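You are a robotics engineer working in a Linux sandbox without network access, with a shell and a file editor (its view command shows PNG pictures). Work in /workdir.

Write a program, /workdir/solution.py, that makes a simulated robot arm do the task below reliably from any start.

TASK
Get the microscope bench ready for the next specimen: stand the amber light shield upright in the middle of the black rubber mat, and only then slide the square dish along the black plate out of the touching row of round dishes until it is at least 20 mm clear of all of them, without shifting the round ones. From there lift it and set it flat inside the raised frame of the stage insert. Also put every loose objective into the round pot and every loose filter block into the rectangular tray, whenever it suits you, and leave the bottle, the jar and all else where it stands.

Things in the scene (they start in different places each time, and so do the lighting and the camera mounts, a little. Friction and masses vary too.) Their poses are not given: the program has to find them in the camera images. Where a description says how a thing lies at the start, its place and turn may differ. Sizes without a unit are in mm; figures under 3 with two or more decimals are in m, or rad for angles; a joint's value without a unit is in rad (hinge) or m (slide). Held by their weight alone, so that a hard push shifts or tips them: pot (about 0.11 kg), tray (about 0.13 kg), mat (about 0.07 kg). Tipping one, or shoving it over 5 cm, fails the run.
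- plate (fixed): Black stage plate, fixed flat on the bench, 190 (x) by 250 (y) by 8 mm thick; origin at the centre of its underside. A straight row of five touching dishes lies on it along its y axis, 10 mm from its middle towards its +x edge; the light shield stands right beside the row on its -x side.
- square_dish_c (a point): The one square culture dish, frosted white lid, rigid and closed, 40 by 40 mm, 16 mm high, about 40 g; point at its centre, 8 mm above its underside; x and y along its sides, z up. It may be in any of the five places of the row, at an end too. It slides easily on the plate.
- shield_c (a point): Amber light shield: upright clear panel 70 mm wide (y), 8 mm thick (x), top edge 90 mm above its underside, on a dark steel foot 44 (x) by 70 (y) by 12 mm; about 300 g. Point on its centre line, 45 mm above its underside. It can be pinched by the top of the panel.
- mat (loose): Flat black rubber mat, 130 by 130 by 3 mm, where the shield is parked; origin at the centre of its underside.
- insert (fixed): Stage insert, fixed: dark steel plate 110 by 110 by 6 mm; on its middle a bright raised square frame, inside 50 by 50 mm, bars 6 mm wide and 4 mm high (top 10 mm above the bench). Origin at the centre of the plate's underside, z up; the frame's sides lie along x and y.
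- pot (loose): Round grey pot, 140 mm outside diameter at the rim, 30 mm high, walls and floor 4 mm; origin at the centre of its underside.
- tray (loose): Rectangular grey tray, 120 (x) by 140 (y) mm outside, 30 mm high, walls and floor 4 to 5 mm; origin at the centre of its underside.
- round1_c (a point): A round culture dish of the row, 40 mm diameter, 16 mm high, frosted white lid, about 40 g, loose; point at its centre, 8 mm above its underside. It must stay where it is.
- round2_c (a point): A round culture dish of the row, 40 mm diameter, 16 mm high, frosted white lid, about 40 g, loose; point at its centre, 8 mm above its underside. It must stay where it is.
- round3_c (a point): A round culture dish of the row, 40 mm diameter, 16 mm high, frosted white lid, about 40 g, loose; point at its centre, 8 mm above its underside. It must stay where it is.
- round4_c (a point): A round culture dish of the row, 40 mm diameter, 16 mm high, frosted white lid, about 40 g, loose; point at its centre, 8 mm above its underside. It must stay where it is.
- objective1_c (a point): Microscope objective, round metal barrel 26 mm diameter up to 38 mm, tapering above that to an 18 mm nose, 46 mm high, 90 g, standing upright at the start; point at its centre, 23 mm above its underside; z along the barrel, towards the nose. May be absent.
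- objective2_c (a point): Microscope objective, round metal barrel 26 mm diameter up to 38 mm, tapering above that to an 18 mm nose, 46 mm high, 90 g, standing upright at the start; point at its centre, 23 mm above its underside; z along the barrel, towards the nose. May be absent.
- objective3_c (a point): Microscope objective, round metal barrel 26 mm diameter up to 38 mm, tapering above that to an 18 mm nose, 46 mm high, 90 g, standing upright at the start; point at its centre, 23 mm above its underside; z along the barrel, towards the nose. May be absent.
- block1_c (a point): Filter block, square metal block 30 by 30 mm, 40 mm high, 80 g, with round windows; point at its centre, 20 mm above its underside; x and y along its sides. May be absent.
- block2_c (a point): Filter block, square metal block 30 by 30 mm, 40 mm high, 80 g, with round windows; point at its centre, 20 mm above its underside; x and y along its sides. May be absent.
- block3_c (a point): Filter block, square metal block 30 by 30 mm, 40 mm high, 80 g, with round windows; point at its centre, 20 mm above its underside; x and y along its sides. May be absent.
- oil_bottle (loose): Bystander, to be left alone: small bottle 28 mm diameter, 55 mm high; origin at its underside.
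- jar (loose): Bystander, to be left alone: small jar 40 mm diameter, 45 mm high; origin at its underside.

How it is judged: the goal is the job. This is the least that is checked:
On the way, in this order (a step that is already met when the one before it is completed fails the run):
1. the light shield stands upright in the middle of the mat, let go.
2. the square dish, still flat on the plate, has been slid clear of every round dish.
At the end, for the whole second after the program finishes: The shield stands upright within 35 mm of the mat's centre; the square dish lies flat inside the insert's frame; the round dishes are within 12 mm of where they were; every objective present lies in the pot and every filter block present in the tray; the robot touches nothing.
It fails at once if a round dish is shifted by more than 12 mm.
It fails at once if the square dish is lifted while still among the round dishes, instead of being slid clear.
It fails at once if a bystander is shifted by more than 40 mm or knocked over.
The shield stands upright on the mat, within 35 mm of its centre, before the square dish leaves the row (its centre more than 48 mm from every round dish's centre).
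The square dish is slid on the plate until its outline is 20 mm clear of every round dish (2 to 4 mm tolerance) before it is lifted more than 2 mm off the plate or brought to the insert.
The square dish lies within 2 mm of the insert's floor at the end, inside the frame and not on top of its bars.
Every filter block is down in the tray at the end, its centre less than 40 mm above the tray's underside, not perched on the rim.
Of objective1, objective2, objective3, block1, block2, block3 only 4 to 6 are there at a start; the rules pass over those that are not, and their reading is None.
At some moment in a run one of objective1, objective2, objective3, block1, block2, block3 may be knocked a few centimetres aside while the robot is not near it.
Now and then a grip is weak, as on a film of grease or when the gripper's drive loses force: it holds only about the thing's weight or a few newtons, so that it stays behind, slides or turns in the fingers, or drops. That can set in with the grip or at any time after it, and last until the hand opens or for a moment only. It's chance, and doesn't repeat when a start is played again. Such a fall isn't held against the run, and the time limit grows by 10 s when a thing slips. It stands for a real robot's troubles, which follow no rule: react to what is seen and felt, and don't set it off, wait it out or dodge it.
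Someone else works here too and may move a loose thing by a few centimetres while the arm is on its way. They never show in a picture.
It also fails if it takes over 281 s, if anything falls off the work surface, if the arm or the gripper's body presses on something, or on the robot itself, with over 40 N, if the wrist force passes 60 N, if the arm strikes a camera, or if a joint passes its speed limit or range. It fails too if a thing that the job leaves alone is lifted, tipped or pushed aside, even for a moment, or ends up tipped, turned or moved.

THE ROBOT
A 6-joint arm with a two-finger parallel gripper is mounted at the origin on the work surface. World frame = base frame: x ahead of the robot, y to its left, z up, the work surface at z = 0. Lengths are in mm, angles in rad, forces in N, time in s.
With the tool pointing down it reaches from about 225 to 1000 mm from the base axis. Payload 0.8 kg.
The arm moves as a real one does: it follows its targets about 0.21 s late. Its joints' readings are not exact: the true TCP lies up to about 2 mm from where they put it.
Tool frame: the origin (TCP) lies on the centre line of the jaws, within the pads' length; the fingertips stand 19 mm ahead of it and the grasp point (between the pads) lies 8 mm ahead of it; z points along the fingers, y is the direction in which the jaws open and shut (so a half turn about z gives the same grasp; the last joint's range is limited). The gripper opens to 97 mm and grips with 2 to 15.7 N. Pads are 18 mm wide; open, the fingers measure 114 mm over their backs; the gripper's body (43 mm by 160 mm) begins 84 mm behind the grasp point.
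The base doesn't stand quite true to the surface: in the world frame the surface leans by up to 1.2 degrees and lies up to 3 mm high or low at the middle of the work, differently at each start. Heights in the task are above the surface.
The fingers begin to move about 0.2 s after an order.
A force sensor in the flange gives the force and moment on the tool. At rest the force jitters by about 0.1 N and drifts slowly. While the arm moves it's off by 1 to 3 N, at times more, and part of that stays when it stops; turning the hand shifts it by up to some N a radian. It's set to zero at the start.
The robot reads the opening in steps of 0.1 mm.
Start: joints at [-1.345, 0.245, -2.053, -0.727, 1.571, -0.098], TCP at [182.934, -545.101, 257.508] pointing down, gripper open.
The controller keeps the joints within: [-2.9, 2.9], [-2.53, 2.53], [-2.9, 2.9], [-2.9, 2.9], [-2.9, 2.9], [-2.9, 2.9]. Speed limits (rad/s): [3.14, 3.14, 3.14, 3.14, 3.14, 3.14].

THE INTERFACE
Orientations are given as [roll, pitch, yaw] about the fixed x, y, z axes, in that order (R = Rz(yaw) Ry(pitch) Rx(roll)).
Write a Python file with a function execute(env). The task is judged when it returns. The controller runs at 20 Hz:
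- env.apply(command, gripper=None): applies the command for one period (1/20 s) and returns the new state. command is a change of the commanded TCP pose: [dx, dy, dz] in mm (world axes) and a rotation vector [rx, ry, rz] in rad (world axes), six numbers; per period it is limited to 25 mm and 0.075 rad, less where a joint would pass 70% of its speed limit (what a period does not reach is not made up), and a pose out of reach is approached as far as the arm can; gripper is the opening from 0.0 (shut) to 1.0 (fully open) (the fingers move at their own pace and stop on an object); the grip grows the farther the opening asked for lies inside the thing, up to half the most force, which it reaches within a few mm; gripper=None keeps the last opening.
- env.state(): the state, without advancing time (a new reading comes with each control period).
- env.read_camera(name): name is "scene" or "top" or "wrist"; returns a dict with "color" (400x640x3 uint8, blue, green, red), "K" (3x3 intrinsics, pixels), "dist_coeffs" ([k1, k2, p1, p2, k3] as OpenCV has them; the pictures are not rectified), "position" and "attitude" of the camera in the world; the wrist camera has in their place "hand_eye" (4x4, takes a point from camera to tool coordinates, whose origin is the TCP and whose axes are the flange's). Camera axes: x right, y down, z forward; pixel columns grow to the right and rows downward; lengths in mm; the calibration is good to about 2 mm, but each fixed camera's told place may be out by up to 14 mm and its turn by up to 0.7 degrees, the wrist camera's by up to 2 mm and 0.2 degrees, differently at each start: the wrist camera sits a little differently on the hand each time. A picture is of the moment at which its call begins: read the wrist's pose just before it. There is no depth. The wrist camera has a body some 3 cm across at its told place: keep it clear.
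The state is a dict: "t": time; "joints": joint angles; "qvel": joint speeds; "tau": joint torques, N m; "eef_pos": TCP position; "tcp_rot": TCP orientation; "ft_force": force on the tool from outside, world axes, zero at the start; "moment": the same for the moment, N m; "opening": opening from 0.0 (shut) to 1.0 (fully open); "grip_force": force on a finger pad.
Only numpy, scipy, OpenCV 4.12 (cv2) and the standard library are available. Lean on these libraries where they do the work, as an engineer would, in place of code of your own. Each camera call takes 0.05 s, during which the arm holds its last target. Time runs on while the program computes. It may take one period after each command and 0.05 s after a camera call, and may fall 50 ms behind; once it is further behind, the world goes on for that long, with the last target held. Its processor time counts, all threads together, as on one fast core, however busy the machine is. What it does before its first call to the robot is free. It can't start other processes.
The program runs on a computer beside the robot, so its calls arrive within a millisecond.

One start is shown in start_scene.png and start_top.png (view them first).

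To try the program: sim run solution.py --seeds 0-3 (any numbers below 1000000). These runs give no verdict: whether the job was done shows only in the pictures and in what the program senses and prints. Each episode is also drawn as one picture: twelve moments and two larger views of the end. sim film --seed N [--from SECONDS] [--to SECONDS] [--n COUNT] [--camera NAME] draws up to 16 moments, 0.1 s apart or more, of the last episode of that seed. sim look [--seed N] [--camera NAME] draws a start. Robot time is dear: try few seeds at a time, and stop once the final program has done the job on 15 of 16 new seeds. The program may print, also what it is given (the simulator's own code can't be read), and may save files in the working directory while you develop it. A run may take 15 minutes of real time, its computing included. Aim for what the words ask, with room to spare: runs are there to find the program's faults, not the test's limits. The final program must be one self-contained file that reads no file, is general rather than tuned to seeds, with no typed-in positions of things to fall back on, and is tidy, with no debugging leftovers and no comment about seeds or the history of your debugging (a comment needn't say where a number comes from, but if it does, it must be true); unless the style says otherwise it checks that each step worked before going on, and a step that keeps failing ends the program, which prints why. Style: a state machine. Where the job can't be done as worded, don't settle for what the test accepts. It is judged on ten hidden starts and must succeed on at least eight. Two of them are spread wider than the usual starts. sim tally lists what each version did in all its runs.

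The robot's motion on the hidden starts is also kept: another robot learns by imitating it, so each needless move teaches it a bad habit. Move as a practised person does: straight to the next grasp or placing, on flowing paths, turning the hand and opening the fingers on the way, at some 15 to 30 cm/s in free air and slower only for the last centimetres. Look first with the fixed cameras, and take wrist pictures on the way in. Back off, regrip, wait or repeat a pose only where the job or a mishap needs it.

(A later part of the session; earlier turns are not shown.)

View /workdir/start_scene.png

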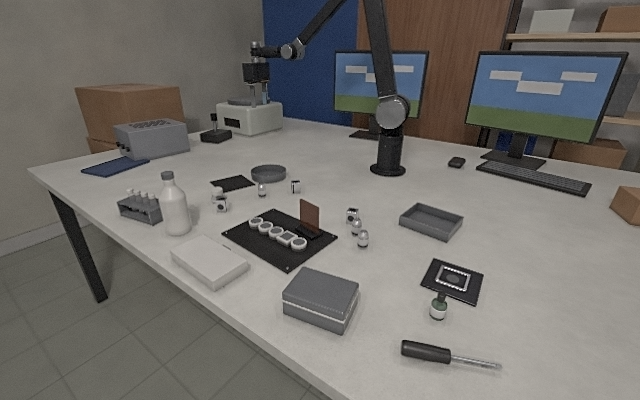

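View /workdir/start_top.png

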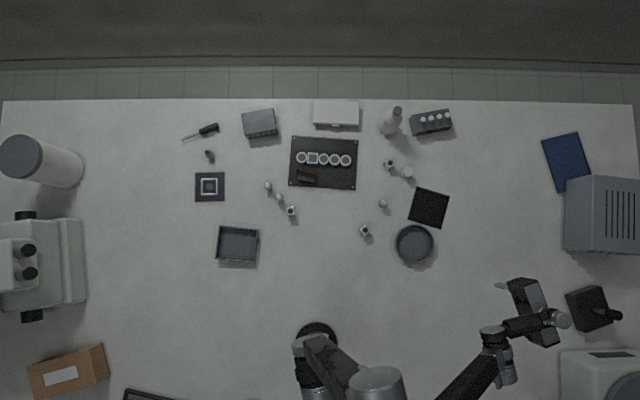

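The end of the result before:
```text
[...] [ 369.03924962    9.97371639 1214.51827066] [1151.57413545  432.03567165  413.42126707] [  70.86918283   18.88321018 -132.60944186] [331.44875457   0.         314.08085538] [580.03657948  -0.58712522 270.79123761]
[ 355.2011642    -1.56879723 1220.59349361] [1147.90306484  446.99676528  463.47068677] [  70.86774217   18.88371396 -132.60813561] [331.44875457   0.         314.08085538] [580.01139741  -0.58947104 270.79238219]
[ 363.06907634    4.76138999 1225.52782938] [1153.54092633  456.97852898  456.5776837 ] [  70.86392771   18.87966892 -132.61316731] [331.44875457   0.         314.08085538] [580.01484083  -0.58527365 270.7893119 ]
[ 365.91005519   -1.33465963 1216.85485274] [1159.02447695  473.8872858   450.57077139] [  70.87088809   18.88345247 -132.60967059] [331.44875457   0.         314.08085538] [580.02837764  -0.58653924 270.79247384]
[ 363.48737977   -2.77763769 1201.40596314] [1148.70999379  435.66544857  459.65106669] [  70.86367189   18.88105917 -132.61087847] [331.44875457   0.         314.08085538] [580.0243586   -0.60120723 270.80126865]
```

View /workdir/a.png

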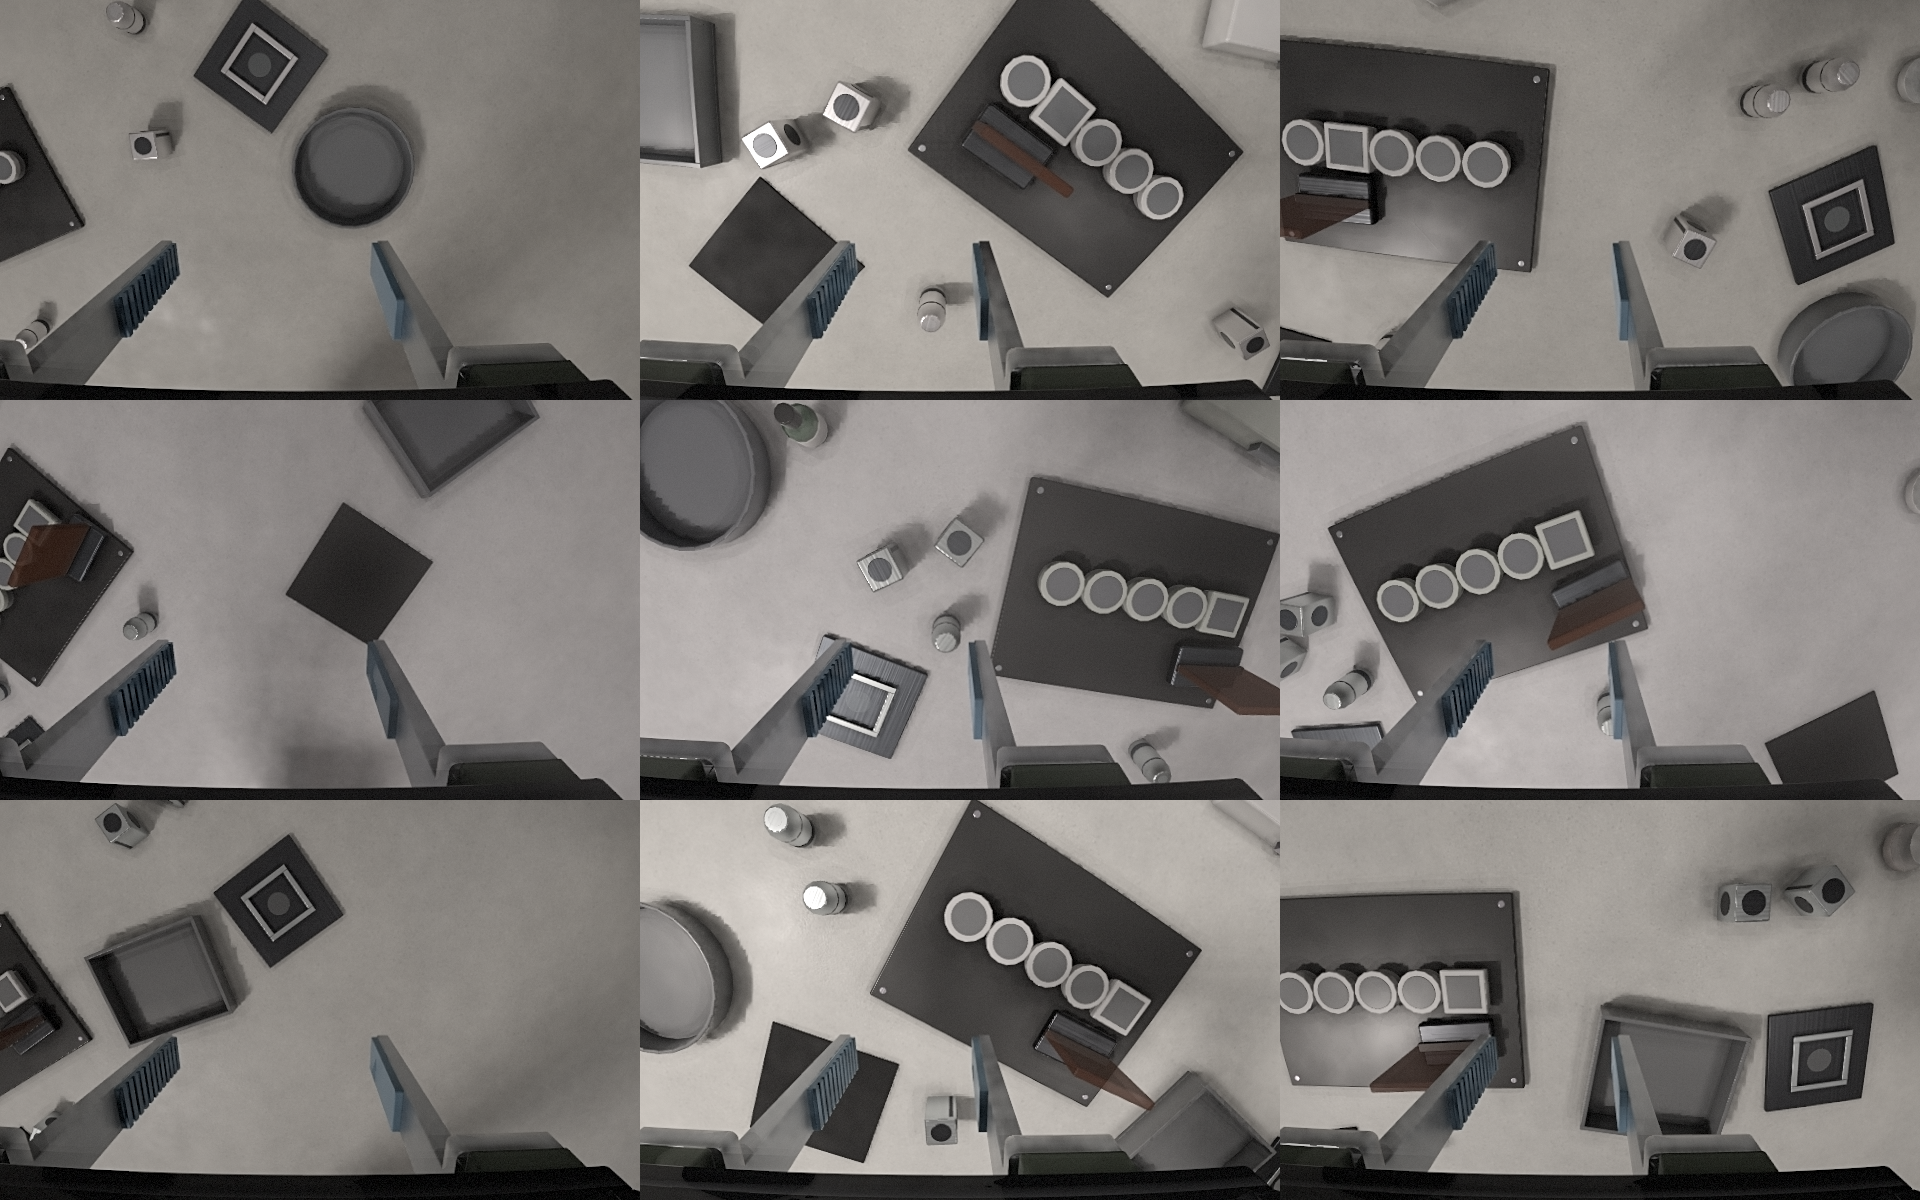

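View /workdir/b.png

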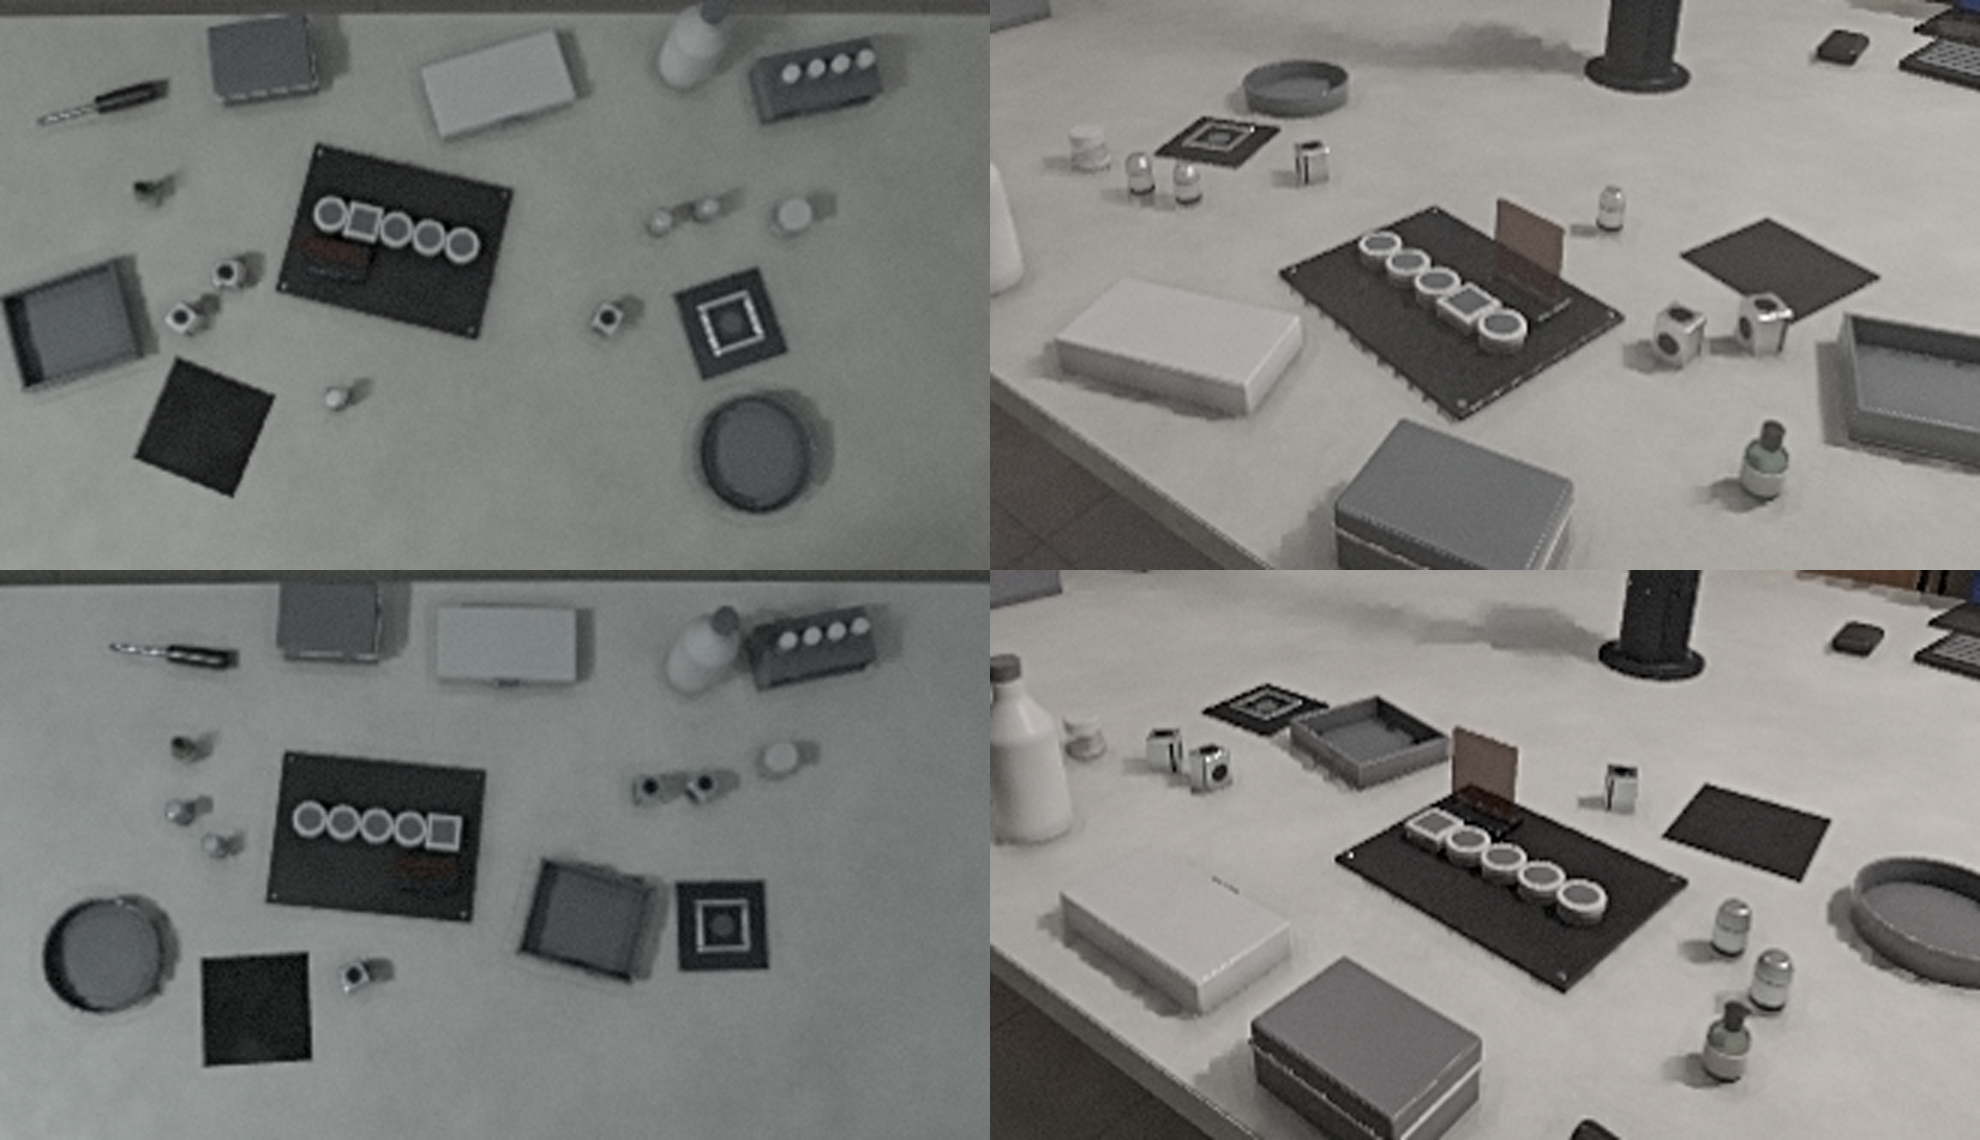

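```bash
cd /workdir; python3 - <<'E'
import pickle,cv2,numpy as np
D=[pickle.load(open(f'd/p{i}.pkl','rb')) for i in range(6)]
def cr(i,k,x,y,r=50): 
    im=D[i]['w'][k][1]['color']
    return cv2.resize(cv2.getRectSubPix(im,(2*r,2*r),(x,y)),(400,400),interpolation=cv2.INTER_CUBIC)
L=[cr(0,9,292,310),cr(0,9,600,335),cr(0,9,130,140),cr(0,14,272,95),
cr(0,14,335,45),cr(0,14,255,265),cr(1,9,165,30),cr(1,9,305,232),
cr(1,9,510,360),cr(5,9,150,30),cr(5,9,185,98),cr(5,9,302,320),
cr(2,6,605,103),cr(0,9,410,110,70),cr(1,12,320,190,70),cr(0,14,425,190,100)]
cv2.imwrite('a.png',np.vstack([np.hstack(L[i:i+4]) for i in range(0,16,4)]))
E
```

View /workdir/a.png

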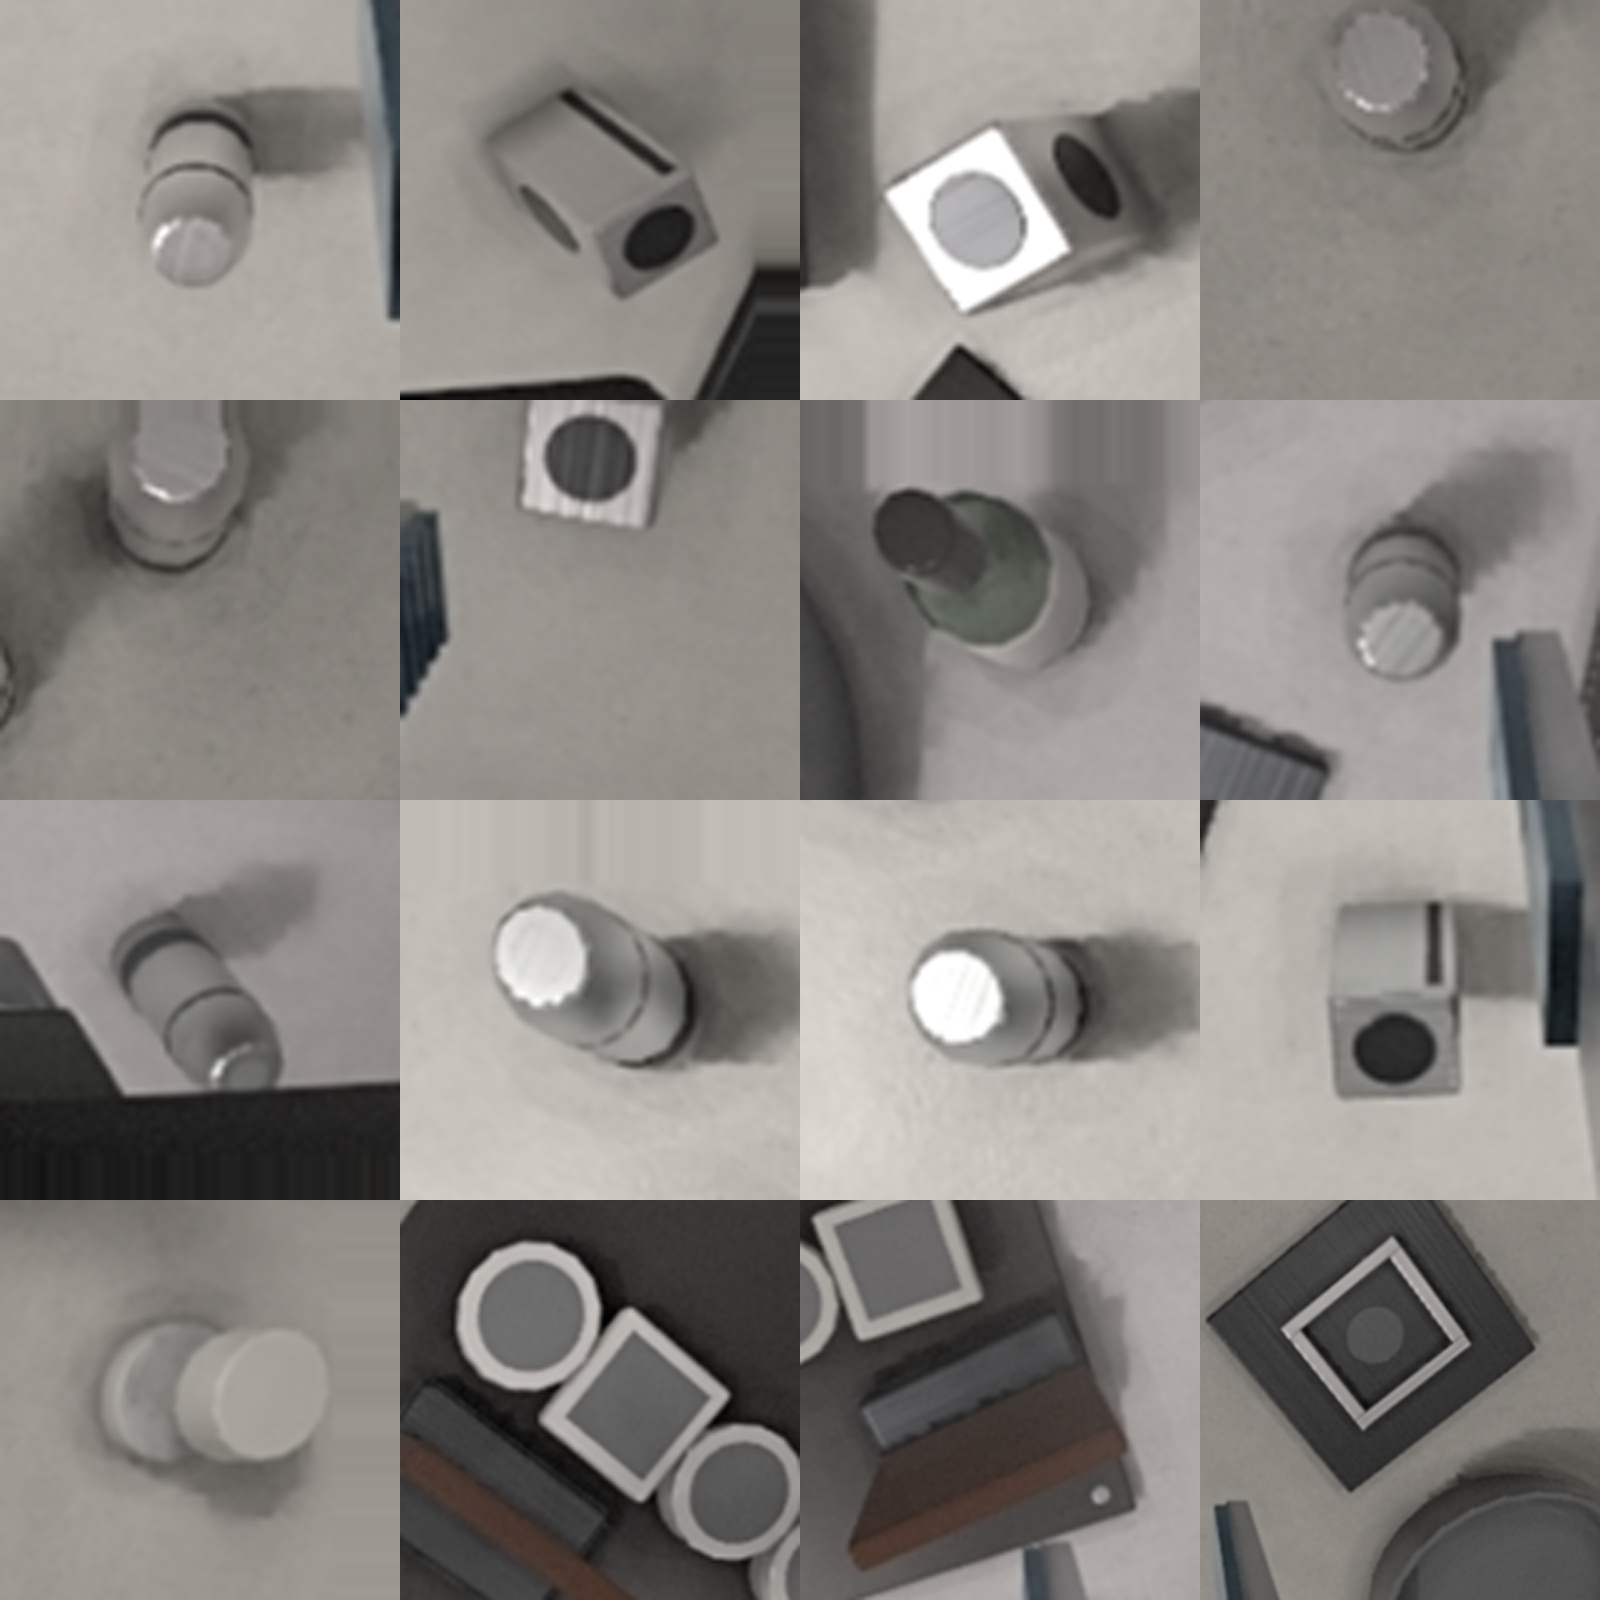

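```bash
cd /workdir; cat > vis.py <<'E'
import cv2
import numpy as np
from scipy.optimize import least_squares
from scipy.spatial.transform import Rotation

UP = np.array([0.0, 0.0, 1.0])


def rot_z(yaw):
    c, s = np.cos(yaw), np.sin(yaw)
    return np.array([[c, -s, 0.0], [s, c, 0.0], [0.0, 0.0, 1.0]])


def heading(yaw):
    return np.array([np.cos(yaw), np.sin(yaw)])


def wrap(angle, period=2 * np.pi):
    return (angle + period / 2) % period - period / 2


def disc(radius, step):
    """Grid offsets that fill a disc."""
    ticks = np.arange(-(radius // step), radius // step + 1) * step
    grid = np.stack(np.meshgrid(ticks, ticks), -1).reshape(-1, 2)
    return grid[np.linalg.norm(grid, axis=1) <= radius * 1.1]


# ---------------------------------------------------------------- edge models
# A model is a table of edge samples, one to a row: point, tangent (as long as the piece of edge
# it stands for, times its weight), the normals of the two faces that meet there, the direction
# of the brighter side (zero if unknown), and whether it shows only as part of the outline.

def edge(point, tangent, face_a, face_b, bright=(0, 0, 0), outline=False):
    return np.r_[point, tangent, face_a, face_b, bright, outline]


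def line(a, b, step, face_a, face_b, weight=1.0, **kw):
    a, b = np.array(a, float), np.array(b, float)
    n = max(2, round(np.linalg.norm(b - a) / step))
    return [edge(a + (b - a) * (i + 0.5) / n, weight * (b - a) / n, face_a, face_b, **kw) for i in range(n)]


def sides(sx, sy):
    """For each side of a rectangle: its ends, its outward normal and the next side's."""
    corners = np.array([[sx, -sy, 0], [sx, sy, 0], [-sx, sy, 0], [-sx, -sy, 0]]) / 2
    return [(corners[i], corners[(i + 1) % 4], rot_z(i * np.pi / 2)[:, 0], rot_z(i * np.pi / 2)[:, 1])
            for i in range(4)]


def square_mark(sx, sy, z, step, outside=0, weight=1.0):
    """A rectangle seen from above; outside is +1 if brighter outside, -1 if darker."""
    return [e for a, b, n, _ in sides(sx, sy)
            for e in line(a + z * UP, b + z * UP, step, UP, UP, weight, bright=outside * n)]


def round_mark(r, z, count, outside=0, weight=1.0):
    frames = [rot_z(a) for a in np.arange(count) * 2 * np.pi / count]
    return [edge(r * f[:, 0] + z * UP, f[:, 1] * weight * 2 * np.pi * r / count, UP, UP, outside * f[:, 0])
            for f in frames]


def box_outline(sx, sy, z0, z1, step, outside=0, weight=1.0):
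    rows = []
    for a, b, n, m in sides(sx, sy):
        for p, q, other in ((a + z1 * UP, b + z1 * UP, UP), (a + z0 * UP, b + z0 * UP, -UP),
                            (b + z0 * UP, b + z1 * UP, m)):
            rows += line(p, q, step, n, other, weight, bright=outside * (n + other), outline=True)
    return rows


def turned(profile, count, step, outside=0, bands=()):
    """Outline of a body of revolution given by (radius, z) pairs, with bands round its side."""
    slopes = np.diff(np.array(profile, float), axis=0)
    normals = [-UP] + [np.array([dz, 0, -dr]) / np.hypot(dr, dz) for dr, dz in slopes] + [UP]
    pitch = 2 * np.pi / count
    rows = []
    for angle in np.arange(count) * pitch:
        f, before, after = rot_z(angle), rot_z(angle - pitch / 2), rot_z(angle + pitch / 2)
        points = [f @ (r, 0, z) for r, z in profile]
        for i, (r, _) in enumerate(profile):
            a, b = f @ normals[i], f @ normals[i + 1]
            rows.append(edge(points[i], f[:, 1] * r * pitch, a, b, outside * (a + b), True))
            if i:
                rows += line(points[i - 1], points[i], step, before @ normals[i], after @ normals[i],
                             bright=outside * a, outline=True)
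        rows += [edge(f @ (r, 0, z), f[:, 1] * r * pitch, f[:, 0], f[:, 0]) for r, z in bands]
    return rows


def laid_down(rows, length, radius):
    """The model of an upright body, tipped over so that its axis lies along x."""
    table = np.array(rows)
    vectors = table[:, :15].reshape(-1, 5, 3)[:, :, [2, 1, 0]] * (1, 1, -1)
    vectors[:, 0] += (-length / 2, 0, radius)
    return list(np.c_[vectors.reshape(-1, 15), table[:, 15]])


class Shape:
    def __init__(self, rows, size, period=0.0, channel="grey"):
        table = np.array(rows)
        self.point, self.tangent, self.face_a, self.face_b, self.bright = np.split(table[:, :15], 5, axis=1)
        self.outline = table[:, 15] > 0
        self.size = np.array(size, float)
        self.period = period  # turn after which it looks the same; zero for round things
        self.channel = channel
        self.radius = np.hypot(*size[:2]) / 2 if period else size[0] / 2

    def yaws(self, step):
        """Turns to try, so that the rim moves by about step from one to the next."""
        n = max(1, int(np.ceil(self.period * self.radius / step)))
        return np.arange(n) * self.period / n


QUARTER, HALF, FULL = np.pi / 2, np.pi, 2 * np.pi
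OBJECTIVE = turned([(13, 0), (13, 38), (9, 46)], 20, 6, bands=[(13, 6), (13, 23)]) + round_mark(9, 46, 16)
SHAPES = {
    "plate": Shape(box_outline(190, 250, 0, 8, 12, +1), (190, 250, 8), HALF),
    "mat": Shape(box_outline(130, 130, 0, 3, 9, +1), (130, 130, 3), QUARTER),
    "insert": Shape(box_outline(110, 110, 0, 6, 10, +1) + square_mark(62, 62, 10, 8, -1)
                    + square_mark(50, 50, 10, 8, +1), (110, 110, 10), QUARTER),
    "pot": Shape(turned([(68, 0), (70, 30)], 48, 12, +1) + round_mark(67, 30, 32, 0, 0.4), (140, 140, 30)),
    "tray": Shape(box_outline(120, 140, 0, 30, 10, +1) + square_mark(114, 134, 30, 14, 0, 0.4),
                  (120, 140, 30), HALF),
    "shield": Shape(box_outline(8, 70, 12, 90, 6, -1), (44, 70, 90), HALF, "amber"),
    "square": Shape(square_mark(40, 40, 16, 5, -1) + square_mark(31, 31, 16, 5, +1), (40, 40, 16), QUARTER),
    "round": Shape(round_mark(20, 16, 28, -1) + round_mark(15.5, 16, 24, +1), (40, 40, 16)),
    "objective": Shape(OBJECTIVE, (26, 26, 46)),
    "objective lying": Shape(laid_down(OBJECTIVE, 46, 13), (46, 26, 26), FULL),
    "block": Shape(box_outline(30, 30, 0, 40, 6, 0, 0.6) + square_mark(30, 30, 40, 5, 0, 0.7)
                   + round_mark(10, 40, 16, +1, 1.5), (30, 30, 40), QUARTER),
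    "block lying": Shape(box_outline(40, 30, 0, 30, 6) + square_mark(40, 30, 30, 5), (40, 30, 30), HALF),
    "jar": Shape(turned([(20, 0), (20, 28)], 24, 8) + turned([(17, 33), (17, 45)], 24, 8)
                 + round_mark(17, 45, 24), (40, 40, 45)),
    "bottle": Shape(turned([(14, 0), (14, 32), (7, 40)], 20, 8) + turned([(7, 42), (7, 55)], 16, 6, +1) * 2,
                    (28, 28, 55)),
}


# ---------------------------------------------------------------- pictures

class View:
    """One picture, with its camera's pose in the bench frame."""

    def __init__(self, shot, rotation, position):
        self.color, self.K, self.dist = shot["color"], shot["K"], shot["dist_coeffs"]
        self.rotation, self.position = rotation, position
        self.valid = np.zeros(self.color.shape[:2], np.uint8)
        self.valid[3:-3, 3:-3] = 1
        self.fields = {}

    def pixels(self, x, y, z):
        z = np.maximum(z, 1.0)
        x, y = x / z, y / z
        r2 = np.minimum(x * x + y * y, 3.0)
        k1, k2, _, _, k3 = (float(k) for k in self.dist)
        gain = 1 + r2 * (k1 + r2 * (k2 + r2 * k3))
        (fx, _, cx), (_, fy, cy) = self.K[:2].tolist()
        return fx * x * gain + cx, fy * y * gain + cy

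    def project(self, points):
        local = (np.asarray(points, float) - self.position) @ self.rotation
        return np.stack(self.pixels(*np.moveaxis(local, -1, 0)), -1)

    def mm_per_pixel(self, point):
        return max((point - self.position) @ self.rotation[:, 2], 1.0) / self.K[0, 0]

    def hide(self, corners):
        hull = cv2.convexHull(np.clip(self.project(corners), -3000, 3000).astype(np.int32))
        cv2.fillConvexPoly(self.valid, hull, 0)

    def field(self, channel, coarse):
        """Edge strength, evened out for contrast: with its sign (two planes) and without (two more)."""
        if (channel, coarse) in self.fields:
            return self.fields[channel, coarse]
        if coarse:
            field = cv2.GaussianBlur(self.field(channel, False), (0, 0), 1.6)
        else:
            if channel == "amber":
                image = cv2.transform(self.color.astype(np.float32), np.array([[-0.5, -0.5, 1.0]]))
                image = cv2.GaussianBlur(image, (0, 0), 1.0)
            else:
                image = cv2.GaussianBlur(cv2.cvtColor(self.color, cv2.COLOR_BGR2GRAY).astype(np.float32), (0, 0), 0.6)
            gx, gy = cv2.Sobel(image, -1, 1, 0, scale=0.125), cv2.Sobel(image, -1, 0, 1, scale=0.125)
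            size = cv2.magnitude(gx, gy) + 1e-3
            gain = 1 / (cv2.dilate(size, np.ones((3, 3))) + 2.5)
            both = gain / size
            field = cv2.merge([gx * gain, gy * gain, (gx * gx - gy * gy) * both, 2 * gx * gy * both])
        self.fields[channel, coarse] = field
        return field

    def edges(self, shape, origin, yaw):
        """The model's edges that face this camera: points, picture normals, weights, known signs."""
        turn = rot_z(yaw)
        ray = (self.position - origin) @ turn - shape.point
        a, b = (np.einsum("ij,ij->i", ray, face) > 0 for face in (shape.face_a, shape.face_b))
        keep = np.where(shape.outline, a != b, a | b)
        points = shape.point[keep] @ turn.T + origin
        at, along, aside = self.project([points, points + 0.01 * shape.tangent[keep] @ turn.T,
                                         points + 0.01 * shape.bright[keep] @ turn.T])
        along = along - at
        length = np.linalg.norm(along, axis=1) + 1e-9
        normal = along[:, ::-1] * (1, -1) / length[:, None]
        signed = shape.bright[keep].any(axis=1)
        normal[np.einsum("ij,ij->i", normal, aside - at) < 0] *= -1
        return points, normal, length / length.sum(), signed

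    def match(self, shape, origin, yaw, offsets, coarse=False):
        """For each offset of the model: the edge support, and the share of the model that is in view."""
        points, normal, weight, signed = self.edges(shape, origin, yaw)
        nx, ny = normal.T
        wanted = np.c_[nx * signed, ny * signed, (nx * nx - ny * ny) * ~signed, 2 * nx * ny * ~signed]
        local = ((points - self.position) @ self.rotation).astype(np.float32)
        shift = (offsets @ self.rotation[:2]).astype(np.float32)
        u, v = self.pixels(*(shift[:, None, i] + local[None, :, i] for i in range(3)))
        seen = cv2.remap(self.valid, u, v, cv2.INTER_NEAREST) * weight.astype(np.float32)
        found = cv2.remap(self.field(shape.channel, coarse), u, v, cv2.INTER_LINEAR)
        support = np.einsum("mnk,nk->mn", found, wanted.astype(np.float32))
        return np.einsum("mn,mn->m", support, seen), seen.sum(axis=1)


def scores(views, shape, origin, yaw, offsets, coarse=False):
    support, seen = np.sum([view.match(shape, origin, yaw, offsets, coarse) for view in views], axis=0)
    return support / np.maximum(seen, 0.6 * len(views))


def best_pose(views, shape, origin, yaws, offsets, coarse=False):
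    table = np.array([scores(views, shape, origin, yaw, offsets, coarse) for yaw in yaws])
    i, j = np.unravel_index(table.argmax(), table.shape)
    return float(table[i, j]), origin + np.r_[offsets[j], 0], yaws[i]


def polish(views, shape, origin, yaw, step, rounds=3):
    for _ in range(rounds):
        step /= 2
        yaws = yaw + np.array([0, -1, 1]) * 1.5 * step / shape.radius if shape.period else [0.0]
        score, origin, yaw = best_pose(views, shape, origin, yaws, disc(2.6 * step, step))
    return score, origin, yaw
E
cat > t1.py <<'E'
import pickle,time
from vis import *
cv2.setNumThreads(1)
D=[pickle.load(open(f'd/p{i}.pkl','rb')) for i in range(6)]
def fixed(c): return View(c,Rotation.from_euler('xyz',c['attitude']).as_matrix(),c['position'].copy())
def wrist(s,c):
    R=Rotation.from_euler('xyz',s['tcp_rot']).as_matrix(); H=c['hand_eye']
    return View(c,R@H[:3,:3],s['eef_pos']+R@H[:3,3])
def draw(v,im,shape,o,yaw,k=1,col=(0,255,0)):
    p,n,w,s=v.edges(shape,o,yaw)
    for q in v.project(p): cv2.circle(im,tuple(((q+.5)*k-.5).round().astype(int)),1 if k>1 else 0,col,-1)
if __name__=='__main__':
  ims=[]
  for d in D:
    v=fixed(d['top']); im=cv2.resize(v.color,None,fx=2,fy=2)
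    for n in ('plate','mat','insert','pot','tray'):
        t=time.time()
        sh=SHAPES[n]; res=[]
        for cx in (300,500,700):
          for cy in range(-500,501,200):
            res.append(best_pose([v],sh,np.array([cx,cy,0.]),sh.yaws(12),disc(140,8),True))
        res=sorted([polish([v],sh,r[1],r[2],8) for r in res],key=lambda r:-r[0])
        b=res[0]; o=[r for r in res if np.linalg.norm(r[1]-b[1])>60][0]
        print(n,round(b[0],2),b[1].round(),round(b[2],2),'| next',round(o[0],2),o[1].round(),round(time.time()-t,2))
        draw(v,im,sh,b[1],b[2],2)
    ims.append(im[180:600,250:1050])
  cv2.imwrite('a.png',np.vstack([np.hstack(ims[i:i+2]) for i in (0,2,4)]))
E
python3 t1.py
```

View /workdir/a.png

```text
plate 0.86 [618.  92.   0.] 2.89 | next 0.41 [601.  27.   0.] 2.48
mat 0.87 [396. 322.   0.] 1.19 | next 0.61 [527. 459.   0.] 0.54
insert 0.76 [ 511. -309.    0.] 0.3 | next 0.26 [606. 169.   0.] 0.8
pot 0.65 [ 355. -325.    0.] 0.0 | next 0.34 [395. 314.   0.] 0.08
tray 0.72 [517. 479.   0.] 0.3 | next 0.52 [402. 315.   0.] 1.58
plate 0.8 [570.  34.   0.] 0.22 | next 0.3 [ 374. -358.    0.] 1.45
mat 0.8 [ 323. -310.    0.] 0.4 | next 0.56 [ 418. -500.    0.] 0.38
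insert 0.78 [371. 242.   0.] 0.0 | next 0.29 [623. -25.   0.] 0.56
pot 0.63 [529. 450.   0.] 0.0 | next 0.41 [ 428. -487.    0.] 0.06
tray 0.75 [ 421. -488.    0.] 0.03 | next 0.56 [ 316. -309.    0.] 1.1
plate 0.87 [601.  79.   0.] 0.04 | next 0.36 [ 431. -241.    0.] 1.43
mat 0.84 [389. 226.   0.] 0.29 | next 0.61 [ 385. -196.    0.] 0.39
insert 0.74 [ 511. -312.    0.] 1.27 | next 0.3 [826. 175.   0.] 0.57
pot 0.64 [434. 400.   0.] 0.0 | next 0.35 [ 382. -187.    0.] 0.06
tray 0.5 [381. 221.   0.] 1.85 | next 0.49 [ 385. -200.    0.] 1.17
plate 0.85 [683.  93.   0.] 2.94 | next 0.41 [696. 156.   0.] 1.46
mat 0.88 [565. 408.   0.] 1.47 | next 0.63 [ 369. -276.    0.] 0.38
insert 0.75 [ 596. -308.    0.] 1.45 | next 0.25 [849. 353.   0.] 0.56
pot 0.59 [372. 345.   0.] 0.0 | next 0.43 [ 366. -268.    0.] 0.07
tray 0.64 [ 372. -272.    0.] 0.08 | next 0.54 [554. 404.   0.] 1.17
plate 0.8 [ 633. -115.    0.] 2.93 | next 0.37 [ 620. -177.    0.] 1.51
mat 0.82 [430. 362.   0.] 0.0 | next 0.5 [ 416. -421.    0.] 0.38
insert 0.77 [425. 128.   0.] 1.3 | next 0.24 [ 332. -233.    0.] 0.56
pot 0.72 [ 415. -411.    0.] 0.0 | next 0.33 [820. 219.   0.] 0.06
tray 0.65 [ 339. -246.    0.] 0.13 | next 0.55 [420. 358.   0.] 1.04
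plate 0.84 [571. 117.   0.] 3.02 | next 0.4 [579. 184.   0.] 1.4
mat 0.84 [366. 263.   0.] 0.03 | next 0.61 [ 468. -134.    0.] 0.38
insert 0.74 [ 453. -296.    0.] -0.02 | next 0.27 [617. 182.   0.] 0.69
pot 0.65 [432. 439.   0.] 0.0 | next 0.39 [ 464. -132.    0.] 0.07
tray 0.65 [ 463. -133.    0.] 2.86 | next 0.54 [373. 261.   0.] 1.23
```

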